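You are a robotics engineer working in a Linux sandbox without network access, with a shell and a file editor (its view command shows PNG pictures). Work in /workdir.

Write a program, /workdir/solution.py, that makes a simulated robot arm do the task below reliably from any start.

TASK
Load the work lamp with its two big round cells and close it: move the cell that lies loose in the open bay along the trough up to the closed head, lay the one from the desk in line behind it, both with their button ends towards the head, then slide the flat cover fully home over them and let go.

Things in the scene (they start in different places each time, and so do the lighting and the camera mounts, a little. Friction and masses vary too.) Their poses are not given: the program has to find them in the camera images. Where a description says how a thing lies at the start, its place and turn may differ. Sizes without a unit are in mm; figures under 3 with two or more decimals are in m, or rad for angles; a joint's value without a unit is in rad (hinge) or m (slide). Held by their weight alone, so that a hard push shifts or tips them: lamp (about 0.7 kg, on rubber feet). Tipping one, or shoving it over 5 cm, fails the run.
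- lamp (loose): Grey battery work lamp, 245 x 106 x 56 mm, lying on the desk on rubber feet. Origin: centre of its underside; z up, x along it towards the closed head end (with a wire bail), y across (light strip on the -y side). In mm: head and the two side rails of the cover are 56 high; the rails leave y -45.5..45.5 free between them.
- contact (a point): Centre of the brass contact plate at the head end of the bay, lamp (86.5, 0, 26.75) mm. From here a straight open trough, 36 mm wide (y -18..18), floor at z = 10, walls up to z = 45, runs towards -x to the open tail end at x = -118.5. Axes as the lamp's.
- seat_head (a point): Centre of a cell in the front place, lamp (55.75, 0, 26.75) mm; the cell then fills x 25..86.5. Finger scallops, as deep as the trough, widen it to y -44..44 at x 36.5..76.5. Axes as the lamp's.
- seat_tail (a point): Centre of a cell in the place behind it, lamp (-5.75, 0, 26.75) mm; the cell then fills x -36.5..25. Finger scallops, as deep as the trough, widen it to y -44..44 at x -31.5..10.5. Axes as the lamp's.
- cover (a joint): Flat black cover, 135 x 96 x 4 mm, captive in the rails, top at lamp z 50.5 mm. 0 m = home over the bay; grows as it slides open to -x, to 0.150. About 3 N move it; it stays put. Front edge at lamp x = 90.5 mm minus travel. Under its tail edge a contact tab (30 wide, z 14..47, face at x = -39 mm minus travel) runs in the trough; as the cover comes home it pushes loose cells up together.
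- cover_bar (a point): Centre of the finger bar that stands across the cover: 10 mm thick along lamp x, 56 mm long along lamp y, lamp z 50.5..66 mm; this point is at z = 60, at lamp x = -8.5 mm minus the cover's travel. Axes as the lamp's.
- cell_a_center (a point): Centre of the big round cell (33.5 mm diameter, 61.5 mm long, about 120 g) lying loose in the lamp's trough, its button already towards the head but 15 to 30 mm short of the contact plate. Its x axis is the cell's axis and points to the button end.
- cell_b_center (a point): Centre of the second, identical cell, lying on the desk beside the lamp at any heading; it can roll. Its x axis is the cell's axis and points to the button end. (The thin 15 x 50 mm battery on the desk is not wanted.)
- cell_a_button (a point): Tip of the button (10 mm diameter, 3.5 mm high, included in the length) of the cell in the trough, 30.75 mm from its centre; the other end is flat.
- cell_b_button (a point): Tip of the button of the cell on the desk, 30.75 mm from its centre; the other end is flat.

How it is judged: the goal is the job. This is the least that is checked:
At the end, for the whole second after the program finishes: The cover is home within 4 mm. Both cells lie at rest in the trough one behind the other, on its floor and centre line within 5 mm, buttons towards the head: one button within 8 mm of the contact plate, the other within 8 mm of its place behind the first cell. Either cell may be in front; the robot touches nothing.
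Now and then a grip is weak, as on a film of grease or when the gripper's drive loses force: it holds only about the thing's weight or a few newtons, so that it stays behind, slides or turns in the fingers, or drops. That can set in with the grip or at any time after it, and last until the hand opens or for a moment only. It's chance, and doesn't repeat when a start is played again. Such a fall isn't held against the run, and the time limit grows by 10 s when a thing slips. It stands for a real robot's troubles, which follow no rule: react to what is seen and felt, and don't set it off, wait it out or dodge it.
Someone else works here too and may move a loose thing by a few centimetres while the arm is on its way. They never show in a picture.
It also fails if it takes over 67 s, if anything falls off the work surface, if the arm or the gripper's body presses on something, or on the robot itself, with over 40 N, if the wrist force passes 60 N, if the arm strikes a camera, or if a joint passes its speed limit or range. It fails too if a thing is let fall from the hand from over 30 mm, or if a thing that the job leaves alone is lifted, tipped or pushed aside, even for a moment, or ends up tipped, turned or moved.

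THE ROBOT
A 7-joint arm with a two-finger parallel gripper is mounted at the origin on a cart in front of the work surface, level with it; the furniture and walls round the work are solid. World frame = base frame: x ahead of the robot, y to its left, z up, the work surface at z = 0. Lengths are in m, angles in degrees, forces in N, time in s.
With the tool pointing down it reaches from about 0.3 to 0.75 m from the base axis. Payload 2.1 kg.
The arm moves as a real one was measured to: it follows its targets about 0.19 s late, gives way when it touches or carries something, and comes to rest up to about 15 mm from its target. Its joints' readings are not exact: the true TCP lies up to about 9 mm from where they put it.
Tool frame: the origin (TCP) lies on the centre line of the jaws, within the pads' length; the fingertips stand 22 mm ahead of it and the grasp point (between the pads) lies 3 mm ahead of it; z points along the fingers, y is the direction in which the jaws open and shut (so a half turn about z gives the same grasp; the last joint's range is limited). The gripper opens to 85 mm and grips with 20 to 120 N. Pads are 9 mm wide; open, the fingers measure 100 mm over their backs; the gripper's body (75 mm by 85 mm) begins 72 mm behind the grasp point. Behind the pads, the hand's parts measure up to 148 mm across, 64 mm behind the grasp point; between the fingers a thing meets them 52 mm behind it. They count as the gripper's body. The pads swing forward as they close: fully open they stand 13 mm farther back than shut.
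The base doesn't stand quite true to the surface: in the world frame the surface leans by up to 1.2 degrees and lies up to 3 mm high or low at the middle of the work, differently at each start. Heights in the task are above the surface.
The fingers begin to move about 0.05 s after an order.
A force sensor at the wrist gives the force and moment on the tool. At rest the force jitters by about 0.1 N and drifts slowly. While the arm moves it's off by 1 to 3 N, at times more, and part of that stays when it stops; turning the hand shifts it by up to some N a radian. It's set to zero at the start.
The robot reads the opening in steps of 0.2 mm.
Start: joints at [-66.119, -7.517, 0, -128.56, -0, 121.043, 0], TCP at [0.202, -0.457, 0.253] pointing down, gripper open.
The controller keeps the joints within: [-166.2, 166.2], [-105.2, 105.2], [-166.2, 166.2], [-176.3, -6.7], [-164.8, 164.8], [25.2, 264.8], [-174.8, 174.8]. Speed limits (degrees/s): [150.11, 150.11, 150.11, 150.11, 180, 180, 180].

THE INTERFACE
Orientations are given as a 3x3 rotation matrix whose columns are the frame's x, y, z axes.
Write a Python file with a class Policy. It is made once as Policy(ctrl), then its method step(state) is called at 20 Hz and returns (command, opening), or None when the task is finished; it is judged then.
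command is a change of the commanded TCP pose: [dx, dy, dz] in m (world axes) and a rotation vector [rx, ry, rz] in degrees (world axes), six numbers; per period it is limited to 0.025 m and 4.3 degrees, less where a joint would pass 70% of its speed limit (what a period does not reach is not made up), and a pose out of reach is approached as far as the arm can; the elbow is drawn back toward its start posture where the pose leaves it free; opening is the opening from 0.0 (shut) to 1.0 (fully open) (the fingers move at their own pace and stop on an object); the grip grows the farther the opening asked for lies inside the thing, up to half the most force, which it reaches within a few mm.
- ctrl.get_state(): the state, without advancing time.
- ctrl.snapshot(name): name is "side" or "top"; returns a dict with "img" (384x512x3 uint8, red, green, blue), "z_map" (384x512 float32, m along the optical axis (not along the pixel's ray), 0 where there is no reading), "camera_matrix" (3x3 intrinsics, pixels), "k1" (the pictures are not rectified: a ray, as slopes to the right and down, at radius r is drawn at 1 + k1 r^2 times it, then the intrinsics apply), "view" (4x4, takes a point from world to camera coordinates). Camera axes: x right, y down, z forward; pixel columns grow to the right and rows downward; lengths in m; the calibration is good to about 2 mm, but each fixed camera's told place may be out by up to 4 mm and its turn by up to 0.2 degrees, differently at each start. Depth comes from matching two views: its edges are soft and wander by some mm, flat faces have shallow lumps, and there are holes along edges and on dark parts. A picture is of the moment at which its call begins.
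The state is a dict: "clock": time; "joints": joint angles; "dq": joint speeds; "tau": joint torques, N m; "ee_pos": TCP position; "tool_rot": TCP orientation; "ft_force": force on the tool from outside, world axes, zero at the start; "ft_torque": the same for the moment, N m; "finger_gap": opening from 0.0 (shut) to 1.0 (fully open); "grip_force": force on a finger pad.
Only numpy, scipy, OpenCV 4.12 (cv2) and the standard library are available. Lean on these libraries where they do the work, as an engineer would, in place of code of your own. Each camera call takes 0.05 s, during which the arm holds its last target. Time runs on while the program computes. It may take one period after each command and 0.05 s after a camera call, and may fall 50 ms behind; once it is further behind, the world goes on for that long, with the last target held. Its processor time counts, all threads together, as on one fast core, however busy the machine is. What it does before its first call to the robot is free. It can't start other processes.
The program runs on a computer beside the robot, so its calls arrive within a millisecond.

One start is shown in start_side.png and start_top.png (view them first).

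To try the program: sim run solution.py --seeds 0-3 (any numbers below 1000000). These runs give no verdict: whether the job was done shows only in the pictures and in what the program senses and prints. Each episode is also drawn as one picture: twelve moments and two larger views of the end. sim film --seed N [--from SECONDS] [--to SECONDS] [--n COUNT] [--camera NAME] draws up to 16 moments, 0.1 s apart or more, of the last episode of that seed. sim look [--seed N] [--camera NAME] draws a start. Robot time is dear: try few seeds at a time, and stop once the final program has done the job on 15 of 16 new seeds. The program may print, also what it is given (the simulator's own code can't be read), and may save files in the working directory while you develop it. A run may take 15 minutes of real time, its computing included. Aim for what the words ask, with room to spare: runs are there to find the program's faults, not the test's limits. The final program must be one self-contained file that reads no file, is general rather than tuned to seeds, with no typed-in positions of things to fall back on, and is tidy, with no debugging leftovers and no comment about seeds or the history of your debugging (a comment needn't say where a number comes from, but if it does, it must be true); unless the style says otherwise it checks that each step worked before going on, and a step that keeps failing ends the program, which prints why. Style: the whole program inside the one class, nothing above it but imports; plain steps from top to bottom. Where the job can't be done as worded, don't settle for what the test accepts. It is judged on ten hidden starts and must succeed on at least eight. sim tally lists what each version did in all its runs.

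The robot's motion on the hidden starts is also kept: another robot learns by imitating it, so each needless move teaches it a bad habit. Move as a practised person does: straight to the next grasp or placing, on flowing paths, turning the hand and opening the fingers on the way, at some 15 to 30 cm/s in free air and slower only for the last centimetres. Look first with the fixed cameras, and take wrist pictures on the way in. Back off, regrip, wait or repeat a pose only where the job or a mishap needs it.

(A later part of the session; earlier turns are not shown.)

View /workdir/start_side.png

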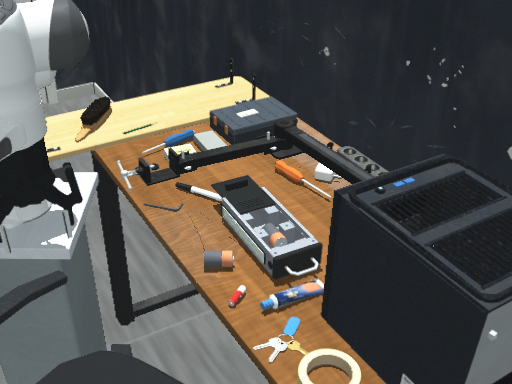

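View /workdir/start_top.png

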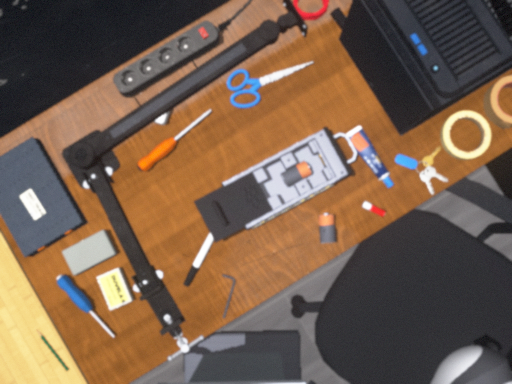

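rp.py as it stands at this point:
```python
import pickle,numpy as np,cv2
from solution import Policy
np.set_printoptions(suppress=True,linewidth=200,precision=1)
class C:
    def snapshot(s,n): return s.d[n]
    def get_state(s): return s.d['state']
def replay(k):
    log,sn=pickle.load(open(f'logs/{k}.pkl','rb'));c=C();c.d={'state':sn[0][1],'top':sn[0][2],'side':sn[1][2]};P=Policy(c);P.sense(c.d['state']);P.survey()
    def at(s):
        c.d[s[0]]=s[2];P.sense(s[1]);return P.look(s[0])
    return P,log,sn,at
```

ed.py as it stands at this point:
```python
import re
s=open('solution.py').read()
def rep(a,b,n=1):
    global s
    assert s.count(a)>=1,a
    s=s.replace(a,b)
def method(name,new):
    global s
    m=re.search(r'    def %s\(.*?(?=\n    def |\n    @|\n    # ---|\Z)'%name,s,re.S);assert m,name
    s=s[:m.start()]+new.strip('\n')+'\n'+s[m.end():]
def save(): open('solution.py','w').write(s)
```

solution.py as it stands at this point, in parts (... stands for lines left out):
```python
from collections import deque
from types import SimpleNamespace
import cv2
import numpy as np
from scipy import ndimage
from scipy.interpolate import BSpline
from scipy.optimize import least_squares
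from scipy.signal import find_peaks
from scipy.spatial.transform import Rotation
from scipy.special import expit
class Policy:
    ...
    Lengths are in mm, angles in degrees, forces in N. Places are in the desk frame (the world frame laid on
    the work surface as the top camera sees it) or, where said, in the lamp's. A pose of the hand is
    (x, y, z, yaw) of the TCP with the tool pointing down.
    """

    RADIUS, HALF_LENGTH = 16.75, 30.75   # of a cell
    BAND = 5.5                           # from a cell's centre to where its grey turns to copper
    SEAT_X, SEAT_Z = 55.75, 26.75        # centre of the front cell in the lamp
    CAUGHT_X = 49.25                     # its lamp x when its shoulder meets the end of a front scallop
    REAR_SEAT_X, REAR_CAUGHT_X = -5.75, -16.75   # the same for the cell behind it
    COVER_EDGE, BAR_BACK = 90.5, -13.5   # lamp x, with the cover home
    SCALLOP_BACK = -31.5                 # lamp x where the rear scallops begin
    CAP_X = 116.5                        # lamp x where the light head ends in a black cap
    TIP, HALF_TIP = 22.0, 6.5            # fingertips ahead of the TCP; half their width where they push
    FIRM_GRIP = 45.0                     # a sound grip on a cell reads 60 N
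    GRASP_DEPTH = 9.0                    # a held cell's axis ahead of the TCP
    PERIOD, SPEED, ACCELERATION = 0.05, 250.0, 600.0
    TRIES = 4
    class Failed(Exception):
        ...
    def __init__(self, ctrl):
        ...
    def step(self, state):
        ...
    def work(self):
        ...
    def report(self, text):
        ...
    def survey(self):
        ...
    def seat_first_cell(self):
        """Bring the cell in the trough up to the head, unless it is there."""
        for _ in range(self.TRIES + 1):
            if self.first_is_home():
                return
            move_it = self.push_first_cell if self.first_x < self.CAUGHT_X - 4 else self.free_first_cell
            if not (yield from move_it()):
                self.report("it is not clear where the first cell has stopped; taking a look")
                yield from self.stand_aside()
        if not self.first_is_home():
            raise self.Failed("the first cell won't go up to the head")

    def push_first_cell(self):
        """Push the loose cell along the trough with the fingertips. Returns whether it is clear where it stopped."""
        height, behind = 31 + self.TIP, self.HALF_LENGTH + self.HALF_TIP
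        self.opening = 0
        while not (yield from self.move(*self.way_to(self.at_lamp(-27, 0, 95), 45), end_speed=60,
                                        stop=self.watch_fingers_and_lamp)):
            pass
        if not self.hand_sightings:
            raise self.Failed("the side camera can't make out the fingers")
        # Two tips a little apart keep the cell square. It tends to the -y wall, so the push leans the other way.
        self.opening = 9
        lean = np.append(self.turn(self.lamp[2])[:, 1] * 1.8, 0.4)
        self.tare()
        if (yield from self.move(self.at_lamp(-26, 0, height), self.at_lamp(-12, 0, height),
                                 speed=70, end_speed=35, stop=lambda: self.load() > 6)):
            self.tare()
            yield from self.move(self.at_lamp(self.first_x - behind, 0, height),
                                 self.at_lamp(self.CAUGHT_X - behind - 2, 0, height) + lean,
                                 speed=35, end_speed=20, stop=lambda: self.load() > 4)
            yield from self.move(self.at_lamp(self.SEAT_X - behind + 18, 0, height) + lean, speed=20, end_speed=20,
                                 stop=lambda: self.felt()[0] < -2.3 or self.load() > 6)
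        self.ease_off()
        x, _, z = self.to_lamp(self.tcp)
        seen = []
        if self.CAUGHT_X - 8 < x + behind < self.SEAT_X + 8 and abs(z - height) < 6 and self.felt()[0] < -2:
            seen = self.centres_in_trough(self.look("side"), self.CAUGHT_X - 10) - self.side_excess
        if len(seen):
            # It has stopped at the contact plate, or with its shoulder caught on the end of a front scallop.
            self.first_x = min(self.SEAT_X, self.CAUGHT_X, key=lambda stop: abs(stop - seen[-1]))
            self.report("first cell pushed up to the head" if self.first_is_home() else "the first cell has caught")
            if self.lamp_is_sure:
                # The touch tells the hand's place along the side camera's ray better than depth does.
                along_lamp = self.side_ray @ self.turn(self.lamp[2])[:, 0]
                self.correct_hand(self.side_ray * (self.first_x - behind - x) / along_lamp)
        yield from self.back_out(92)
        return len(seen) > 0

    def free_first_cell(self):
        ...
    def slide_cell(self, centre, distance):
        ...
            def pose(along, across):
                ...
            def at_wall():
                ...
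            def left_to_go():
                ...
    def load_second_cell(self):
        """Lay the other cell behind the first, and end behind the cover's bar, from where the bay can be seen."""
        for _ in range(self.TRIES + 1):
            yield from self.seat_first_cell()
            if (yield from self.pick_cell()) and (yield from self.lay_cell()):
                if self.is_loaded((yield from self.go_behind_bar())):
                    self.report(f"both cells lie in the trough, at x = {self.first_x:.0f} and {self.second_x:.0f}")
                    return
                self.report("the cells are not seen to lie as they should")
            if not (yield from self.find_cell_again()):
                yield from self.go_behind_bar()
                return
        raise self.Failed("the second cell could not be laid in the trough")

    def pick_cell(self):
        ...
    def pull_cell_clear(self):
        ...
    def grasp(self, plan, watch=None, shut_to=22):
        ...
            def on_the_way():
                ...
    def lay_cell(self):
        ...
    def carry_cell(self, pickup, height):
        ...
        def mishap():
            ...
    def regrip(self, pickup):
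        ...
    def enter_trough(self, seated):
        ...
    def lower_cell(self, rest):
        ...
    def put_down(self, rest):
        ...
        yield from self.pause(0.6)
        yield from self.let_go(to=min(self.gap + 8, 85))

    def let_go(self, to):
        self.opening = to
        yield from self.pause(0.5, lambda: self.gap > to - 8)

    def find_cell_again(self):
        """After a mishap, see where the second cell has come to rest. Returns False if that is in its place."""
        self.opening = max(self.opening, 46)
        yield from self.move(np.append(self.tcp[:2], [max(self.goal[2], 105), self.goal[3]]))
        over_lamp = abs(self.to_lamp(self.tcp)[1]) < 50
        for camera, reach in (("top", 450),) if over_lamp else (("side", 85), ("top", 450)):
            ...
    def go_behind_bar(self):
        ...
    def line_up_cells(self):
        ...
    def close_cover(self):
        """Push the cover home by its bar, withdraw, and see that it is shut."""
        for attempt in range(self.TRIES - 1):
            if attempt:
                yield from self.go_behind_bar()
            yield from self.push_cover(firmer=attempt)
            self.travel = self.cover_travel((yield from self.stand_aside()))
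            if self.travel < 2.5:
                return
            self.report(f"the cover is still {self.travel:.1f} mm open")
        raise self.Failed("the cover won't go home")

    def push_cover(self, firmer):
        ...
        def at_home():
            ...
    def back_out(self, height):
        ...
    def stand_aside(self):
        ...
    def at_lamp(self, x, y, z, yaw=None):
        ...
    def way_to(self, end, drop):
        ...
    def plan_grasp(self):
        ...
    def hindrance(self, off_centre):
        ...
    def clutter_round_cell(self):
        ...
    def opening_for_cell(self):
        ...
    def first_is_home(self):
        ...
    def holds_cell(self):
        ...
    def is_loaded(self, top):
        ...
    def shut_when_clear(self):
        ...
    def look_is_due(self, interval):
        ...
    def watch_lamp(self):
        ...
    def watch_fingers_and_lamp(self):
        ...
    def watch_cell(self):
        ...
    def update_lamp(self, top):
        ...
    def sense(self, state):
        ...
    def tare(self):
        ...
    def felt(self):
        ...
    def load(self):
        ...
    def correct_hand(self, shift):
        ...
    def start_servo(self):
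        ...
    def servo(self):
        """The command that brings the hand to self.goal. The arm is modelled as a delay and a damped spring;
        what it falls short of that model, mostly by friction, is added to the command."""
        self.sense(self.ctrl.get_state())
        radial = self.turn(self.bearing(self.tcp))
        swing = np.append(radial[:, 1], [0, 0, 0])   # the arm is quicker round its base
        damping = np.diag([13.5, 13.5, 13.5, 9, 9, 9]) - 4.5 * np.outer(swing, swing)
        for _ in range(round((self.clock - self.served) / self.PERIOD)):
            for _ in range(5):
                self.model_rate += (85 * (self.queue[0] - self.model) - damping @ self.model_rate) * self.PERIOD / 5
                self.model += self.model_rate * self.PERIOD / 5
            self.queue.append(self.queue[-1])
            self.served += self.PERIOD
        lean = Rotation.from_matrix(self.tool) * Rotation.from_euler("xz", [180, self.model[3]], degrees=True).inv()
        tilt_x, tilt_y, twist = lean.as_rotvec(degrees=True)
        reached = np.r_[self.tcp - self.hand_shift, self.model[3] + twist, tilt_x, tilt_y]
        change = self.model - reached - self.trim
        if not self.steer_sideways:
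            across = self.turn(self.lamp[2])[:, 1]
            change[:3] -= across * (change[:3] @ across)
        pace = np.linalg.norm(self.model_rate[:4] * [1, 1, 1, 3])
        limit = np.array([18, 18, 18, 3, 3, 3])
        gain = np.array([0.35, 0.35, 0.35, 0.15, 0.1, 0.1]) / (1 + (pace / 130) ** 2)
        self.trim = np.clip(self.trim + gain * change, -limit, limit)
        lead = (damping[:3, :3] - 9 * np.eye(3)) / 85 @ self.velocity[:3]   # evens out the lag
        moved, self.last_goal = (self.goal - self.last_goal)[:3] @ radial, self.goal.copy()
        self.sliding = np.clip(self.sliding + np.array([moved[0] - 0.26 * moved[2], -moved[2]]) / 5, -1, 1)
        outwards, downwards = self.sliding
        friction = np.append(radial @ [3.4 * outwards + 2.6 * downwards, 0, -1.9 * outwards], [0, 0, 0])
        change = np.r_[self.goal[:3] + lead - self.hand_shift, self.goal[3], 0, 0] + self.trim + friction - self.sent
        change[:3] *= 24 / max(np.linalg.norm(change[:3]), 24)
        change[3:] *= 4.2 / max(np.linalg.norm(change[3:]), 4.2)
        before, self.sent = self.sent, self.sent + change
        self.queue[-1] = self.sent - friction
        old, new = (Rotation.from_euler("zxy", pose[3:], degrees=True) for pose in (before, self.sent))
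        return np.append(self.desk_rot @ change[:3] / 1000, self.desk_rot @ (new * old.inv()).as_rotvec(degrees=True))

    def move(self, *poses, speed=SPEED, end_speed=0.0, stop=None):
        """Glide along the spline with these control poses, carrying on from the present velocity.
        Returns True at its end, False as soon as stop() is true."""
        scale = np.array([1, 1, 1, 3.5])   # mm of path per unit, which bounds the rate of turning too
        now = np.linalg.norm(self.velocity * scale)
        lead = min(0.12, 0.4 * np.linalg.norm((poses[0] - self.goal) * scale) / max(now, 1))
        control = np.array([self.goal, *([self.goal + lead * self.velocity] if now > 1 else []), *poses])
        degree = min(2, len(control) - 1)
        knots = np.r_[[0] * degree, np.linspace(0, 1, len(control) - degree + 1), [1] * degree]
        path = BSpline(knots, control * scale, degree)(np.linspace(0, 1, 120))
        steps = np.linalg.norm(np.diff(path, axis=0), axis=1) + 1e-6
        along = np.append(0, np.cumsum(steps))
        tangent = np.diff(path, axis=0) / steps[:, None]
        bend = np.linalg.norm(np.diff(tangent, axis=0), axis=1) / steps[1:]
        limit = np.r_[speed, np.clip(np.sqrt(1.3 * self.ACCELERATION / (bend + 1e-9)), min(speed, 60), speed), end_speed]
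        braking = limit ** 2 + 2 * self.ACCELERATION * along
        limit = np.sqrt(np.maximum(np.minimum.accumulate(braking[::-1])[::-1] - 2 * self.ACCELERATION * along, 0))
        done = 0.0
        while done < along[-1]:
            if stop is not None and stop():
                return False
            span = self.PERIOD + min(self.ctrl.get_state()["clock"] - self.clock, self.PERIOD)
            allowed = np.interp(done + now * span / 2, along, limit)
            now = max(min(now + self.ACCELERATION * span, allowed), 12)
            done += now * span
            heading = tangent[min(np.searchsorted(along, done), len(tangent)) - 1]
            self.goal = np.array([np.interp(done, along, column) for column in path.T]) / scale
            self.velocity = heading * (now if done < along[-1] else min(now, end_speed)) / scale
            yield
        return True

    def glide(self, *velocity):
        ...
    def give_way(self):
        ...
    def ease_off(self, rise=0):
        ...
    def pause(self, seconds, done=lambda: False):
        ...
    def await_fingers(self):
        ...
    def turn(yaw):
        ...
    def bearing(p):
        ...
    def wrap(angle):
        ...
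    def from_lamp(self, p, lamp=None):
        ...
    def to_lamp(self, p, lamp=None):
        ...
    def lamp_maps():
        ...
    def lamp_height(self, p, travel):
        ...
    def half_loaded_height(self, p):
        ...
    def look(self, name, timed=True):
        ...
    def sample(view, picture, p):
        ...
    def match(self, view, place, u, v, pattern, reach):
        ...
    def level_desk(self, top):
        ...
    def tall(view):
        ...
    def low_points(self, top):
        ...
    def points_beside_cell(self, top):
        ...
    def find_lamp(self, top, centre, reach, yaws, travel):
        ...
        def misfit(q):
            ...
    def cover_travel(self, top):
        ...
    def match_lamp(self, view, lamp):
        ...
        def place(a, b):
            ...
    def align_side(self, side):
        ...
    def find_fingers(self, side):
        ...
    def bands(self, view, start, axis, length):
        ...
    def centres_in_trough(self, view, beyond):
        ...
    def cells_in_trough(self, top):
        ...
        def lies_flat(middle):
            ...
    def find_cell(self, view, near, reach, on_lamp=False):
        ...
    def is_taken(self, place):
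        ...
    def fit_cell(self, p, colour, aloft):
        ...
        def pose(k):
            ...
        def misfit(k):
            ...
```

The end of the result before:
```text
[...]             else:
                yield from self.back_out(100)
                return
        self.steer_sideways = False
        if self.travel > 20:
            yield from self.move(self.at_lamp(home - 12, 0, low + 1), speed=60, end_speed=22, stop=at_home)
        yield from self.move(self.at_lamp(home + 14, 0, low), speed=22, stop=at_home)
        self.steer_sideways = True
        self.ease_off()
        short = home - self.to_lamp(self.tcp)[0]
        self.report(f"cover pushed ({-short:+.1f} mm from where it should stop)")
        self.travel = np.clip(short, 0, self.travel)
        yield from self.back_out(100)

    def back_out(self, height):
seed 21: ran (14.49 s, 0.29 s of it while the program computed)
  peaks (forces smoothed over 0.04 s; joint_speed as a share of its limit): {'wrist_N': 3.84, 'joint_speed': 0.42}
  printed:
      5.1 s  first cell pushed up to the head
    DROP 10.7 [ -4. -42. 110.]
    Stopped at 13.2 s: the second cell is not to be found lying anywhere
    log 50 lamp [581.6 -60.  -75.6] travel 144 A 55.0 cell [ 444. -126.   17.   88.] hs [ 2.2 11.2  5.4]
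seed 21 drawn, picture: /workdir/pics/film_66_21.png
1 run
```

```bash
cd /workdir && python - <<'E'
from rp import *
P,log,sn,at=replay(50)
orig=P.fit_cell
def f(p,c,a):
    r=orig(p,c,a); print('   fit',a,len(p),P.to_lamp(p.mean(0)).round(),round(r[0],1),None if r[1] is None else (P.to_lamp(r[1]).round(),r[2].round(2))); return r
P.fit_cell=f
for s in sn[-3:]:
    v=at(s); print(s[1]['clock'],P.cells_in_trough(v),P.find_cell(v,P.lamp,200,True))
cv2.imwrite('t.png',cv2.resize(sn[-1][2]['img'][100:300,150:370][...,::-1],None,fx=4,fy=4,interpolation=cv2.INTER_CUBIC))
E
```

View /workdir/t.png

```text
   fit True 276 [-13. -28.  54.] inf None
12.5917 [np.float64(55.0)] None
   fit True 207 [-14. -22.  57.] inf None
12.7917 [np.float64(55.0)] None
   fit True 261 [-11. -27.  52.] inf None
12.9917 [np.float64(55.0)] None
```

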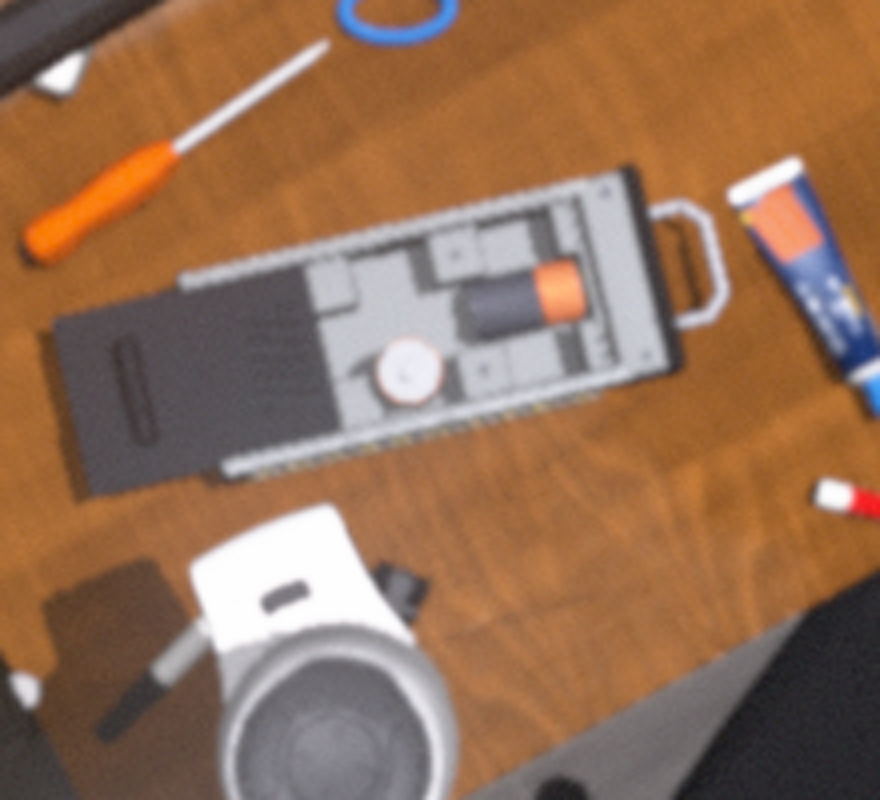

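```bash
cd /workdir && cat > exp2.py <<'E'
_B2=Policy
class Policy(_B2):
    done=set()
    def once(s,k,c):
        if c and k not in s.done: s.done.add(k); print('INJECT',k,round(s.clock,1)); return True
    def plan_grasp(s):
        r=super().plan_grasp(); s.off_centre=-10; return r
    def step(s,st):
        if hasattr(s,'goal'):
            if s.once('lamp',s.clock>1.5): s.lamp=s.lamp+[22,-18,4]
            if s.once('cell',s.first_is_home() and s.clock>5.6): s.cell=s.cell+[-25,20,0,0]
            if s.once('lamp2',s.grip>30 and s.tcp[2]>90 and 'cell' in s.done): s.lamp=s.lamp+[-15,25,0]
        return super().step(st)
E
cat solution.py devtail.py exp2.py > devE.py; sim run devE.py --seeds 22-23 | grep -v fingers
```

```text
seed 22: ran (28.52 s, 0.37 s of it while the program computed)
  peaks (forces smoothed over 0.04 s; joint_speed as a share of its limit): {'wrist_N': 6.55, 'joint_speed': 0.32}
  printed:
    INJECT lamp 1.5
      1.6 s  the lamp is seen 34 mm from where it was
      5.3 s  first cell pushed up to the head
    INJECT cell 5.6
      5.7 s  the cell has been moved
    INJECT lamp2 8.7
      8.8 s  the lamp is seen 31 mm from where it was
     10.3 s  the cell does not go down; moving it back
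     11.9 s  the cell does not go down; moving it forward
     14.6 s  second cell set down in the trough
     16.3 s  both cells lie in the trough, at x = 54 and -20
     16.3 s  the second cell lies too far back; sliding it up
     25.2 s  cover pushed (-0.6 mm from where it should stop)
     27.1 s  done: both cells are in, and the cover is seen 0.4 mm from home
    log 52 lamp [606.  -78.9 -60.6] travel 144 A 54.5 cell [ 489. -158.   17.  -67.] hs [-1.6  5.9  0.5]
seed 23: ran (27.08 s, 0.38 s of it while the program computed)
  peaks (forces smoothed over 0.04 s; joint_speed as a share of its limit): {'wrist_N': 7.22, 'joint_speed': 0.4}
  printed:
    INJECT lamp 1.5
      1.6 s  the lamp is seen 33 mm from where it was
      5.1 s  first cell pushed up to the head
    INJECT cell 5.6
      5.8 s  the cell has been moved
    INJECT lamp2 8.7
      8.8 s  the lamp is seen 30 mm from where it was
     12.7 s  second cell set down in the trough
     14.4 s  both cells lie in the trough, at x = 55 and -18
     14.4 s  the second cell lies too far back; sliding it up
     19.7 s  the lamp is seen 3 mm from where it was
     23.7 s  cover pushed (+0.5 mm from where it should stop)
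     25.6 s  done: both cells are in, and the cover is seen 0.6 mm from home
    log 51 lamp [ 605.8 -124.9  -74.8] travel 145 A 55.5 cell [ 464. -167.   17.  141.] hs [ 1.2  5.3 -4.8]
seed 22 drawn, picture: /workdir/pics/film_68_22.png
seed 23 drawn, picture: /workdir/pics/film_68_23.png
2 run
```

```bash
cd /workdir && python - <<'E'
from ed import *
rep("""        for _ in range(self.TRIES + 1):
            yield from self.seat_first_cell()
            if (yield from self.pick_cell())""","""        for attempt in range(self.TRIES + 1):
            yield from self.seat_first_cell()
            if (yield from self.pick_cell())""")
rep("(yield from self.find_cell_again())","(yield from self.find_cell_again(thorough=attempt > 0))")
method("find_cell_again",'''
    def find_cell_again(self, thorough):
        """After a mishap, see where the second cell has come to rest: from the side if it is still near the hand,
        else from above. Returns False if it has come to rest in its place."""
        self.opening = max(self.opening, 46)
        yield from self.move(np.append(self.tcp[:2], [max(self.goal[2], 105), self.goal[3]]))
        over_lamp = abs(self.to_lamp(self.tcp)[1]) < 50
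        for camera in ["top"] if thorough or over_lamp else ["side", "top"]:
            from_above = camera == "top"
            if from_above:
                yield from self.stand_aside()
            seen, deadline = None, self.clock + 0.7
            while self.clock < deadline:
                view = self.look(camera)
                if from_above and self.is_loaded(view):
                    self.report("the cell has fallen into its place")
                    return False
                before, seen = seen, self.find_cell(view, self.tcp, 450 if from_above else 85)
                if seen is None and from_above:
                    seen = self.find_cell(view, self.lamp, 200, on_lamp=True)
                if seen is not None and before is not None:
                    if np.linalg.norm(seen[:3] - before[:3]) < 4:
                        self.cell = seen
                        if from_above:
                            self.clutter = self.points_beside_cell(view)
                        return True
                    deadline = self.clock + 0.7   # it is still rolling
                yield from self.pause(0.2)
        raise self.Failed("the second cell is not to be found lying anywhere")
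''')
rep("""    SEAT_X, SEAT_Z = 55.75, 26.75        # centre of the front cell in the lamp
    CAUGHT_X = 49.25                     # its lamp x when its shoulder meets the end of a front scallop
    REAR_SEAT_X, REAR_CAUGHT_X = -5.75, -16.75   # the same for the cell behind it
""","""    SEAT_X, SEAT_Z = 55.75, 26.75        # centre of the front cell in the lamp
    CAUGHT_X = 49.25                     # its lamp x when its shoulder meets the end of a front scallop
    REAR_SEAT_X = -5.75                  # centre of the cell behind it
    REAR_CAUGHT_X = -16.75               # its lamp x when its shoulder meets the end of a rear scallop
""")
rep("    TRIES = 4\n","    TRIES = 5\n")
rep("self.TRIES + 1","self.TRIES")
rep("range(self.TRIES - 1)","range(self.COVER_PUSHES)")
rep("    TRIES = 5\n","    TRIES, COVER_PUSHES = 5, 3\n")
rep("""        self.sliding = np.clip(""","""        # Friction in the shoulder and elbow turns round with the hand's motion outwards and downwards.
        self.sliding = np.clip(""")
rep("# Two tips a little apart keep the cell square. It tends to the -y wall, so the push leans the other way.","# Two tips a little apart keep the cell square. It tends to the -y wall, so the push keeps towards +y.")
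save()
E
awk 'length>120{print FILENAME": "FNR": "length}' solution.py; python -m pyflakes solution.py 2>&1 | head; for m in $(grep -oP 'def \K\w+' solution.py); do c=$(grep -c "\b$m\b" solution.py); [ $c -lt 2 ] && echo unused $m; done; sed -n 14,345p solution.py
```

```text
solution.py: 287: 121
solution.py: 678: 121
unused __init__
class Policy:
    """Loads the work lamp with its two cells and closes it; work() lists the steps.

    Lengths are in mm, angles in degrees, forces in N. Places are in the desk frame (the world frame laid on
    the work surface as the top camera sees it) or, where said, in the lamp's. A pose of the hand is
    (x, y, z, yaw) of the TCP with the tool pointing down.
    """

    RADIUS, HALF_LENGTH = 16.75, 30.75   # of a cell
    BAND = 5.5                           # from a cell's centre to where its grey turns to copper
    SEAT_X, SEAT_Z = 55.75, 26.75        # centre of the front cell in the lamp
    CAUGHT_X = 49.25                     # its lamp x when its shoulder meets the end of a front scallop
    REAR_SEAT_X = -5.75                  # centre of the cell behind it
    REAR_CAUGHT_X = -16.75               # its lamp x when its shoulder meets the end of a rear scallop
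    COVER_EDGE, BAR_BACK = 90.5, -13.5   # lamp x, with the cover home
    SCALLOP_BACK = -31.5                 # lamp x where the rear scallops begin
    CAP_X = 116.5                        # lamp x where the light head ends in a black cap
    TIP, HALF_TIP = 22.0, 6.5            # fingertips ahead of the TCP; half their width where they push
    FIRM_GRIP = 45.0                     # a sound grip on a cell reads 60 N
    GRASP_DEPTH = 9.0                    # a held cell's axis ahead of the TCP
    PERIOD, SPEED, ACCELERATION = 0.05, 250.0, 600.0
    TRIES, COVER_PUSHES = 5, 3

    class Failed(Exception):
        """A step of the job could not be done."""

    def __init__(self, ctrl):
        cv2.setNumThreads(1)
        self.ctrl = ctrl
        self.body_map, self.cover_map = self.lamp_maps()
        self.rays = {}
        self.desk_rot, self.desk_origin = np.eye(3), np.zeros(3)
        self.side_shift = np.zeros(3)    # puts the side camera's pictures in line with the top camera's
        self.hand_shift = np.zeros(3)    # true TCP less the TCP that the joints give
        self.hand_sightings = []
        self.clutter = np.empty((0, 3))  # points on everything but the second cell
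        self.forces, self.rest_force = deque(maxlen=5), np.zeros(3)
        self.last_look = 0.0
        self.job = self.work()

    def step(self, state):
        self.sense(state)
        self.forces.append(self.force)
        try:
            next(self.job)
        except StopIteration:
            return None
        except self.Failed as reason:
            print(f"Stopped at {self.clock:.1f} s: {reason}")
            return None
        return self.servo(), self.opening / 85

    # ------------------------------------------------------------------ the job

    def work(self):
        self.survey()
        yield from self.seat_first_cell()
        yield from self.load_second_cell()
        yield from self.line_up_cells()
        yield from self.close_cover()
        self.report(f"done: both cells are in, and the cover is seen {abs(self.travel):.1f} mm from home")

    def report(self, text):
        print(f"{self.clock:5.1f} s  {text}")

    def survey(self):
        """Find the desk, the lamp and both cells before moving."""
        top = self.look("top")
        self.level_desk(top)
        self.lamp, self.travel, _, misfit = self.find_lamp(top, [520, 0], 240, np.arange(-180, 180, 8), 144)
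        shift = self.match_lamp(top, self.lamp)
        if misfit > 10 or shift is None:
            raise self.Failed("the top camera can't make out the lamp")
        self.lamp[:2] += shift
        self.travel = self.cover_travel(top)
        self.lamp_is_sure = True
        loaded = self.cells_in_trough(top)
        self.cell = self.find_cell(top, self.lamp, 400)
        if len(loaded) != 1 or self.cell is None:
            raise self.Failed("there is not one cell in the trough and one on the desk")
        self.first_x = loaded[0]
        self.clutter = self.points_beside_cell(top)
        side = self.look("side")
        self.align_side(side)
        self.side_excess = np.mean([x - self.first_x for x in self.centres_in_trough(side, self.first_x - 10)] or 0)
        self.start_servo()

    def seat_first_cell(self):
        """Bring the cell in the trough up to the head, unless it is there."""
        for _ in range(self.TRIES):
            if self.first_is_home():
                return
            move_it = self.push_first_cell if self.first_x < self.CAUGHT_X - 4 else self.free_first_cell
            if not (yield from move_it()):
                self.report("it is not clear where the first cell has stopped; taking a look")
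                yield from self.stand_aside()
        if not self.first_is_home():
            raise self.Failed("the first cell won't go up to the head")

    def push_first_cell(self):
        """Push the loose cell along the trough with the fingertips. Returns whether it is clear where it stopped."""
        height, behind = 31 + self.TIP, self.HALF_LENGTH + self.HALF_TIP
        self.opening = 0
        while not (yield from self.move(*self.way_to(self.at_lamp(-27, 0, 95), 45), end_speed=60,
                                        stop=self.watch_fingers_and_lamp)):
            pass
        if not self.hand_sightings:
            raise self.Failed("the side camera can't make out the fingers")
        # Two tips a little apart keep the cell square. It tends to the -y wall, so the push keeps towards +y.
        self.opening = 9
        lean = np.append(self.turn(self.lamp[2])[:, 1] * 1.8, 0.4)
        self.tare()
        if (yield from self.move(self.at_lamp(-26, 0, height), self.at_lamp(-12, 0, height),
                                 speed=70, end_speed=35, stop=lambda: self.load() > 6)):
            self.tare()
            yield from self.move(self.at_lamp(self.first_x - behind, 0, height),
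                                 self.at_lamp(self.CAUGHT_X - behind - 2, 0, height) + lean,
                                 speed=35, end_speed=20, stop=lambda: self.load() > 4)
            yield from self.move(self.at_lamp(self.SEAT_X - behind + 18, 0, height) + lean, speed=20, end_speed=20,
                                 stop=lambda: self.felt()[0] < -2.3 or self.load() > 6)
        self.ease_off()
        x, _, z = self.to_lamp(self.tcp)
        seen = []
        if self.CAUGHT_X - 8 < x + behind < self.SEAT_X + 8 and abs(z - height) < 6 and self.felt()[0] < -2:
            seen = self.centres_in_trough(self.look("side"), self.CAUGHT_X - 10) - self.side_excess
        if len(seen):
            # It has stopped at the contact plate, or with its shoulder caught on the end of a front scallop.
            self.first_x = min(self.SEAT_X, self.CAUGHT_X, key=lambda stop: abs(stop - seen[-1]))
            self.report("first cell pushed up to the head" if self.first_is_home() else "the first cell has caught")
            if self.lamp_is_sure:
                # The touch tells the hand's place along the side camera's ray better than depth does.
                along_lamp = self.side_ray @ self.turn(self.lamp[2])[:, 0]
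                self.correct_hand(self.side_ray * (self.first_x - behind - x) / along_lamp)
        yield from self.back_out(92)
        return len(seen) > 0

    def free_first_cell(self):
        """Slide the caught cell home. Returns whether it went."""
        went = yield from self.slide_cell(self.first_x, self.SEAT_X - self.first_x)
        if went:
            self.first_x = self.SEAT_X
            self.report("first cell freed and slid up to the head")
        return went

    def slide_cell(self, centre, distance):
        """Take a cell in the trough by its front half and slide it past the end of the scallops: along one wall,
        or else along the other, its nose turned a little off that wall. Returns whether it went."""
        went = False
        if (yield from self.grasp(lambda: (self.at_lamp(centre + 4, 1, self.SEAT_Z + 13), 50))):
            start, _, z = self.to_lamp(self.tcp)

            def pose(along, across):
                return self.at_lamp(start + along, across * side, z) - [0, 0, 0, 0.8 * side]

            def at_wall():
                return side * self.to_lamp(self.tcp)[1] > 2.2 or side * self.felt()[1] < -1

            def left_to_go():
                return start + distance - self.to_lamp(self.tcp)[0]

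            self.tare()
            for side in (1, -1):
                yield from self.move(pose(-1, 4), speed=40)
                yield from self.pause(1.2, at_wall)
                yield from self.move(pose(0, 2.5), pose(distance + 15, 2.5), speed=15,
                                     stop=lambda: self.felt()[0] < -2 or left_to_go() < 1.5)
                self.ease_off()
                went = left_to_go() < 3 and self.grip > self.FIRM_GRIP
                if went or self.grip < self.FIRM_GRIP:
                    break
        yield from self.let_go(to=50)
        return went

    def load_second_cell(self):
        """Lay the other cell behind the first, and end behind the cover's bar, from where the bay can be seen."""
        for attempt in range(self.TRIES):
            yield from self.seat_first_cell()
            if (yield from self.pick_cell()) and (yield from self.lay_cell()):
                if self.is_loaded((yield from self.go_behind_bar())):
                    self.report(f"both cells lie in the trough, at x = {self.first_x:.0f} and {self.second_x:.0f}")
                    return
                self.report("the cells are not seen to lie as they should")
            if not (yield from self.find_cell_again(thorough=attempt > 0)):
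                yield from self.go_behind_bar()
                return
        raise self.Failed("the second cell could not be laid in the trough")

    def pick_cell(self):
        """Grasp the second cell round its middle. Returns whether it is in the hand."""
        if self.opening_for_cell() is None:
            yield from self.pull_cell_clear()
            return False
        held = (yield from self.grasp(self.plan_grasp, self.watch_cell)) and self.holds_cell()
        if not held:
            self.report("the fingers did not get hold of the cell")
        return held

    def pull_cell_clear(self):
        """Take a cell that lies too close to something by its ends, and set it down farther off."""
        self.report("no room for the fingers beside the cell; drawing it clear")
        *centre, heading = self.cell
        yaw = min(heading + 90 + 180 * np.arange(-2, 2), key=lambda a: abs(a - self.bearing(centre)))
        pose = np.array([*centre[:2], centre[2] + self.GRASP_DEPTH - 2, yaw])
        if (yield from self.grasp(lambda: (pose, 80), shut_to=48)):
            along, across, z = self.clutter_round_cell()
            crowded = (abs(along) < 40) & (abs(across) < 70) & (z > 10)
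            away = np.append(self.turn(heading)[:, 1], 0) * -np.sign(across[crowded].sum()) * 35
            yield from self.move(pose + [0, 0, 12, 0], pose + away + [0, 0, 12, 0], speed=100)
            yield from self.put_down(pose[2])
        else:
            yield from self.let_go(to=80)

    def grasp(self, plan, watch=None, shut_to=22):
        """Go to the pose that plan() gives with the opening it gives, anew whenever watch() is true, and grip.
        Returns whether the fingers got down there and closed on something."""
        arrived = False
        while not arrived:
            pose, opening = plan()

            def on_the_way():
                if self.tcp[2] > 72 or self.opening >= opening:
                    self.opening = opening
                return watch is not None and watch()

            arrived = yield from self.move(*self.way_to(pose + [0, 0, 45, 0], 45), end_speed=70, stop=on_the_way)
        self.opening = opening
        self.tare()
        if (yield from self.move(pose, speed=70, stop=lambda: self.load() > 5)):
            yield from self.pause(0.8, lambda: self.load() > 5 or (abs(pose[:3] - self.tcp) < [4, 4, 2.5]).all())
        if self.load() > 5:
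            self.ease_off(rise=3)
        if self.tcp[2] - pose[2] > 9:
            return False
        self.opening = shut_to
        yield from self.await_fingers()
        return self.gap > shut_to + 5

    def lay_cell(self):
        """Carry the held cell to its place behind the first, and set it on the trough's floor.
        Returns whether it lies there."""
        pickup = self.goal.copy()
        for _ in range(self.TRIES):
            seated = self.tcp[2] - self.cell[2] + self.SEAT_Z
            arrived = yield from self.carry_cell(pickup, seated + 56)
            if arrived or not self.holds_cell():
                break
            self.report("the grip has gone weak; setting the cell down for a new one")
            yield from self.regrip(pickup)
        else:
            raise self.Failed("the fingers can't keep a firm grip")
        if arrived and (yield from self.enter_trough(seated)):
            self.report("second cell set down in the trough")
            yield from self.let_go(to=50)
            return True
        if self.holds_cell():
            self.report("the cell does not go into the trough; putting it back")
            yield from self.move(*self.way_to(pickup + [0, 0, 30, 0], 70), end_speed=50)
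            yield from self.put_down(pickup[2])
        else:
            self.report("the cell has slipped out of the fingers")
        return False

    def carry_cell(self, pickup, height):
        """Bring the held cell over its place. Returns False if it is lost on the way, or if the grip
        weakens while it is still over the spot where it lay."""
        def mishap():
            near_pickup = np.linalg.norm(self.tcp[:2] - pickup[:2]) < 30 and self.cell[2] <= self.RADIUS
            return not self.holds_cell() or (self.grip < self.FIRM_GRIP and near_pickup)

        while not mishap():
            # Its shoulder must come down beyond the scallops, where it can't catch, but short of the first cell.
            x = (self.REAR_CAUGHT_X + self.first_x - 2 * self.HALF_LENGTH) / 2 + 0.5
            above = self.at_lamp(max(x + self.off_centre, self.SCALLOP_BACK + 8), 0, height, self.laying_yaw)
            if (yield from self.move(*self.way_to(above, 20), end_speed=50, stop=lambda: mishap() or self.watch_lamp())):
                return True
        return False

    def regrip(self, pickup):
        """Set the held cell down where it lay, open the fingers and grip it again."""
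        self.ease_off()
        yield from self.move(np.append(pickup[:2], [min(self.goal[2], pickup[2] + 25), self.goal[3]]), end_speed=50)
        yield from self.lower_cell(pickup[2])
        yield from self.let_go(to=46)
        yield from self.move(np.append(pickup[:3], self.goal[3]), speed=40)
        yield from self.pause(0.2)
        self.opening = 22
        yield from self.await_fingers()

    def enter_trough(self, seated):
        """Lower the held cell to the trough's floor. If it is stopped on the way, the height tells by what:
        the cover's edge behind it is met sooner than the first cell in front. Returns whether it got down."""
        for _ in range(self.TRIES):
            yield from self.lower_cell(seated)
            if not self.holds_cell() or self.tcp[2] < seated + 16:
                return self.holds_cell()
            x, _, z = self.to_lamp(self.tcp)
            too_far_back = z > seated + 37 or x < self.SCALLOP_BACK + 9
            self.report(f"the cell does not go down; moving it {'forward' if too_far_back else 'back'}")
            beside = self.at_lamp(x + (4 if too_far_back else -4), 0, z + 7)
            yield from self.move(self.at_lamp(x, 0, z + 7), beside, speed=60)
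            yield from self.pause(0.9, lambda: np.linalg.norm(beside[:3] - self.tcp) < 2)
        return False

    def lower_cell(self, rest):
        """Lower the held cell until it is borne, which should be with the TCP at the height rest.
        It gives way sideways, so that the trough's edges guide it in."""
        self.tare()
        borne, deadline = 0, self.clock + 5
        while borne < 2 and self.tcp[2] > rest - 8 and self.gap > 27 and self.clock < deadline:
            _, sideways, up = self.felt()
            give = self.give_way()
            if up > 3:
                if self.tcp[2] < rest + 5:
                    break
                borne += abs(sideways) < up / 2
                self.ease_off(rise=(up - 3) / 2)
                self.glide(0, 2 * give, 0)
            else:
                astray = np.linalg.norm(self.goal[:2] - self.tcp[:2]) > 3 and 42 < self.tcp[2] - rest < 58
                self.glide(0, give, -np.clip(3 * (self.goal[2] - rest), 16, 20 if astray else 50))
            yield
        self.steer_sideways = True
        self.ease_off()

    def put_down(self, rest):
        """Set the held cell down, and keep the fingers close round it until it lies still."""
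        yield from self.lower_cell(rest)
        self.opening = self.gap + 6
        yield from self.pause(0.6)
        yield from self.let_go(to=min(self.gap + 8, 85))

    def let_go(self, to):
```

```bash
cd /workdir && python - <<'E'
from ed import *
rep("""            if (yield from self.move(*self.way_to(above, 20), end_speed=50, stop=lambda: mishap() or self.watch_lamp())):
""","""            way = self.way_to(above, 20)
            if (yield from self.move(*way, end_speed=50, stop=lambda: mishap() or self.watch_lamp())):
""")
rep("""        limit = np.r_[speed, np.clip(np.sqrt(1.3 * self.ACCELERATION / (bend + 1e-9)), min(speed, 60), speed), end_speed]
""","""        in_bends = np.clip(np.sqrt(1.3 * self.ACCELERATION / (bend + 1e-9)), min(speed, 60), speed)
        limit = np.r_[speed, in_bends, end_speed]
""")
rep("""        if not self.hand_sightings:
            raise""","""        yield from self.pause(1.5, lambda: self.hand_sightings or self.watch_fingers_and_lamp())
        if not self.hand_sightings:
            raise""")
rep("""        self.lamp, self.travel, _, misfit = self.find_lamp(top, [520, 0], 240, np.arange(-180, 180, 8), 144)
""","""        # The search takes in the arm's whole working area and every heading, with the cover taken to be open.
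        self.lamp, self.travel, _, misfit = self.find_lamp(top, [520, 0], 240, np.arange(-180, 180, 8), 144)
""")
rep("takes in the arm's whole working area and every heading","takes in the area in front of the arm and every heading")
rep('''"""Grasp the second cell round its middle. Returns''','''"""Grasp the second cell across its axis. Returns''')
save()
E
awk 'length>120{print FILENAME": "FNR": "length}' solution.py; sim run solution.py --seeds 100-105
```

```text
seed 100: ran (20.21 s, 0.31 s of it while the program computed)
  peaks (forces smoothed over 0.04 s; joint_speed as a share of its limit): {'wrist_N': 6.67, 'joint_speed': 0.34}
  printed:
      5.4 s  first cell pushed up to the head
     11.5 s  second cell set down in the trough
     13.3 s  both cells lie in the trough, at x = 56 and -10
     17.0 s  cover pushed (+0.3 mm from where it should stop)
     18.9 s  done: both cells are in, and the cover is seen 1.1 mm from home
seed 101: ran (19.86 s, 0.36 s of it while the program computed)
  peaks (forces smoothed over 0.04 s; joint_speed as a share of its limit): {'wrist_N': 5.95, 'joint_speed': 0.31}
  printed:
      5.2 s  first cell pushed up to the head
     11.3 s  second cell set down in the trough
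     13.1 s  both cells lie in the trough, at x = 54 and -12
     16.6 s  cover pushed (+0.5 mm from where it should stop)
     18.5 s  done: both cells are in, and the cover is seen 0.5 mm from home
seed 102: ran (24.17 s, 0.32 s of it while the program computed)
  peaks (forces smoothed over 0.04 s; joint_speed as a share of its limit): {'wrist_N': 6.93, 'joint_speed': 0.45}
  printed:
      5.3 s  first cell pushed up to the head
      9.1 s  the grip has gone weak; setting the cell down for a new one
     15.5 s  second cell set down in the trough
     17.3 s  both cells lie in the trough, at x = 55 and -8
     20.9 s  cover pushed (+1.7 mm from where it should stop)
     22.8 s  the lamp is seen 7 mm from where it was
     22.8 s  done: both cells are in, and the cover is seen 0.4 mm from home
seed 103: ran (20.06 s, 0.31 s of it while the program computed)
  peaks (forces smoothed over 0.04 s; joint_speed as a share of its limit): {'wrist_N': 7.06, 'joint_speed': 0.34}
  printed:
      5.3 s  first cell pushed up to the head
     11.5 s  second cell set down in the trough
     13.3 s  both cells lie in the trough, at x = 54 and -10
     16.8 s  cover pushed (+0.6 mm from where it should stop)
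     18.7 s  done: both cells are in, and the cover is seen 0.4 mm from home
seed 104: ran (20.92 s, 0.32 s of it while the program computed)
  peaks (forces smoothed over 0.04 s; joint_speed as a share of its limit): {'wrist_N': 6.19, 'joint_speed': 0.33}
  printed:
      5.2 s  first cell pushed up to the head
     12.4 s  second cell set down in the trough
     14.2 s  both cells lie in the trough, at x = 54 and -10
     17.7 s  cover pushed (+0.6 mm from where it should stop)
     19.6 s  done: both cells are in, and the cover is seen 0.6 mm from home
seed 105: ran (21.0 s, 0.3 s of it while the program computed)
  peaks (forces smoothed over 0.04 s; joint_speed as a share of its limit): {'wrist_N': 6.39, 'joint_speed': 0.44}
  printed:
      5.2 s  first cell pushed up to the head
     12.4 s  second cell set down in the trough
     14.2 s  both cells lie in the trough, at x = 56 and -6
     17.8 s  cover pushed (+0.6 mm from where it should stop)
     19.6 s  the lamp is seen 3 mm from where it was
     19.6 s  done: both cells are in, and the cover is seen 0.5 mm from home
seed 100 drawn, picture: /workdir/pics/film_74_100.png
seed 101 drawn, picture: /workdir/pics/film_74_101.png
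seed 102 drawn, picture: /workdir/pics/film_74_102.png
seed 103 drawn, picture: /workdir/pics/film_74_103.png
seed 104 drawn, picture: /workdir/pics/film_74_104.png
seed 105 drawn, picture: /workdir/pics/film_74_105.png
6 run
```

View /workdir/pics/film_74_102.png

```bash
cd /workdir && sim run solution.py --seeds 106-110
```

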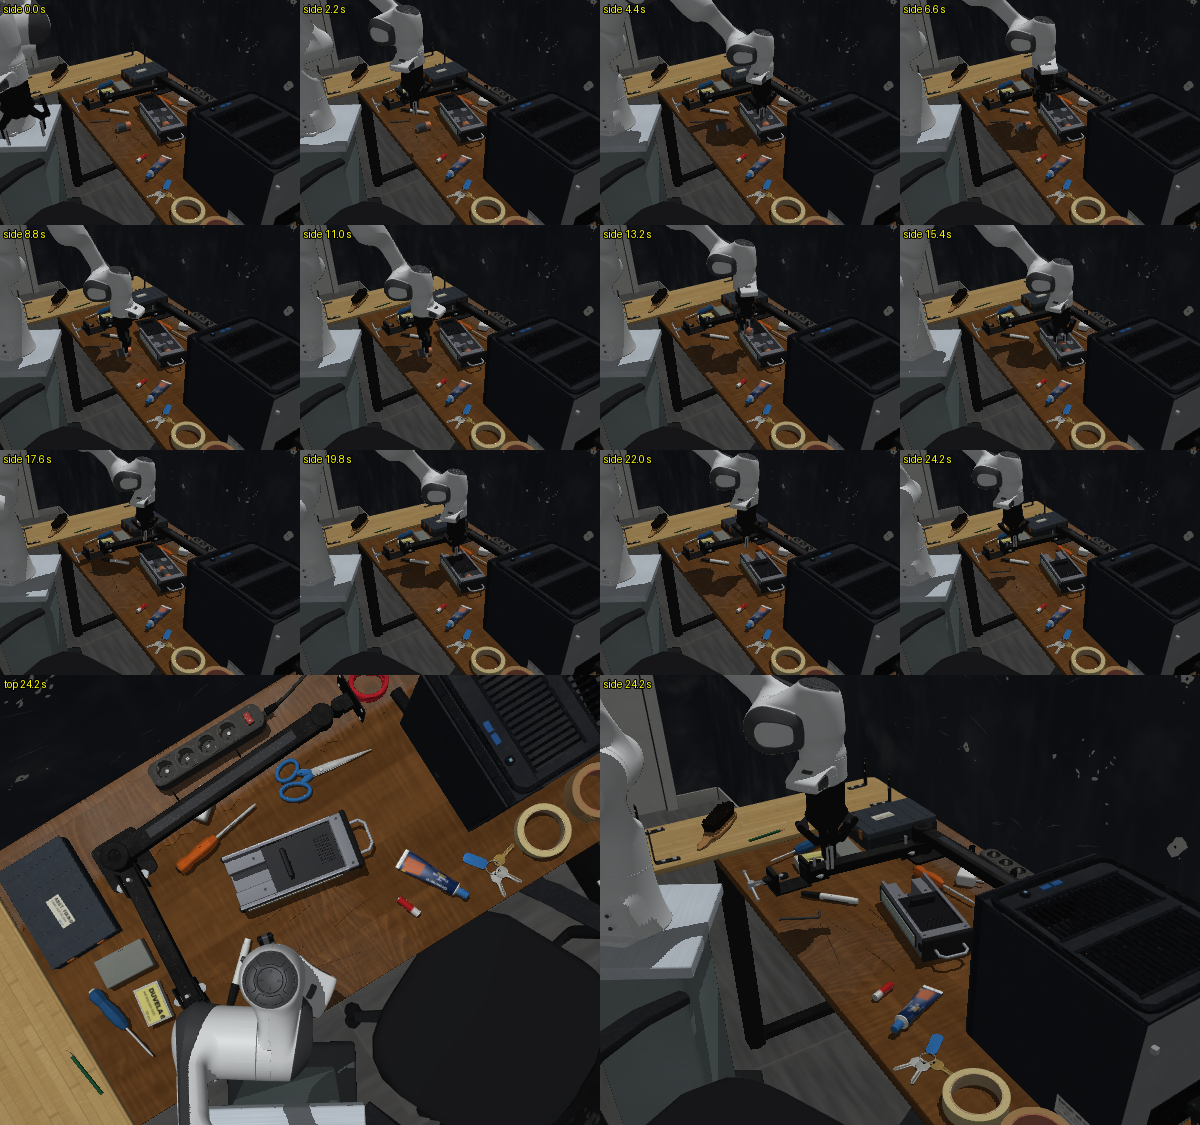

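```text
seed 106: ran (23.89 s, 0.29 s of it while the program computed)
  peaks (forces smoothed over 0.04 s; joint_speed as a share of its limit): {'wrist_N': 6.02, 'joint_speed': 0.43}
  printed:
      5.1 s  first cell pushed up to the head
      8.1 s  the grip has gone weak; setting the cell down for a new one
     15.1 s  second cell set down in the trough
     17.0 s  both cells lie in the trough, at x = 55 and -9
     20.7 s  cover pushed (+1.1 mm from where it should stop)
     22.5 s  done: both cells are in, and the cover is seen 0.2 mm from home
seed 107: ran (20.34 s, 0.34 s of it while the program computed)
  peaks (forces smoothed over 0.04 s; joint_speed as a share of its limit): {'wrist_N': 6.09, 'joint_speed': 0.42}
  printed:
      5.1 s  first cell pushed up to the head
     11.8 s  second cell set down in the trough
     13.6 s  both cells lie in the trough, at x = 55 and -9
     17.1 s  cover pushed (+0.5 mm from where it should stop)
     19.0 s  done: both cells are in, and the cover is seen 0.5 mm from home
seed 108: ran (20.04 s, 0.34 s of it while the program computed)
  peaks (forces smoothed over 0.04 s; joint_speed as a share of its limit): {'wrist_N': 6.35, 'joint_speed': 0.31}
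  printed:
      5.2 s  first cell pushed up to the head
     11.5 s  second cell set down in the trough
     13.3 s  both cells lie in the trough, at x = 55 and -12
     16.8 s  cover pushed (+1.0 mm from where it should stop)
     18.7 s  done: both cells are in, and the cover is seen 0.0 mm from home
seed 109: ran (20.37 s, 0.32 s of it while the program computed)
  peaks (forces smoothed over 0.04 s; joint_speed as a share of its limit): {'wrist_N': 6.45, 'joint_speed': 0.44}
  printed:
      5.2 s  first cell pushed up to the head
     11.8 s  second cell set down in the trough
     13.6 s  both cells lie in the trough, at x = 55 and -10
     17.2 s  cover pushed (+0.5 mm from where it should stop)
     19.0 s  done: both cells are in, and the cover is seen 1.1 mm from home
seed 110: ran (32.42 s, 0.33 s of it while the program computed)
  peaks (forces smoothed over 0.04 s; joint_speed as a share of its limit): {'wrist_N': 9.64, 'joint_speed': 0.41}
  printed:
      5.2 s  first cell pushed up to the head
     12.1 s  the cell does not go down; moving it back
     13.5 s  the cell does not go down; moving it back
     15.3 s  second cell set down in the trough
     17.0 s  the lamp is seen 6 mm from where it was
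     17.5 s  both cells lie in the trough, at x = 55 and -16
     20.8 s  cover pushed (-7.0 mm from where it should stop)
     22.7 s  the cover is still 7.2 mm open
     24.6 s  cover pushed (-5.9 mm from where it should stop)
     26.5 s  the cover is still 7.8 mm open
     27.5 s  the lamp is seen 14 mm from where it was
     29.2 s  cover pushed (-0.6 mm from where it should stop)
     31.1 s  the lamp is seen 14 mm from where it was
     31.1 s  the cover is still 7.6 mm open
    Stopped at 31.1 s: the cover won't go home
seed 106 drawn, picture: /workdir/pics/film_79_106.png
seed 107 drawn, picture: /workdir/pics/film_79_107.png
seed 108 drawn, picture: /workdir/pics/film_79_108.png
seed 109 drawn, picture: /workdir/pics/film_79_109.png
seed 110 drawn, picture: /workdir/pics/film_79_110.png
5 run
```

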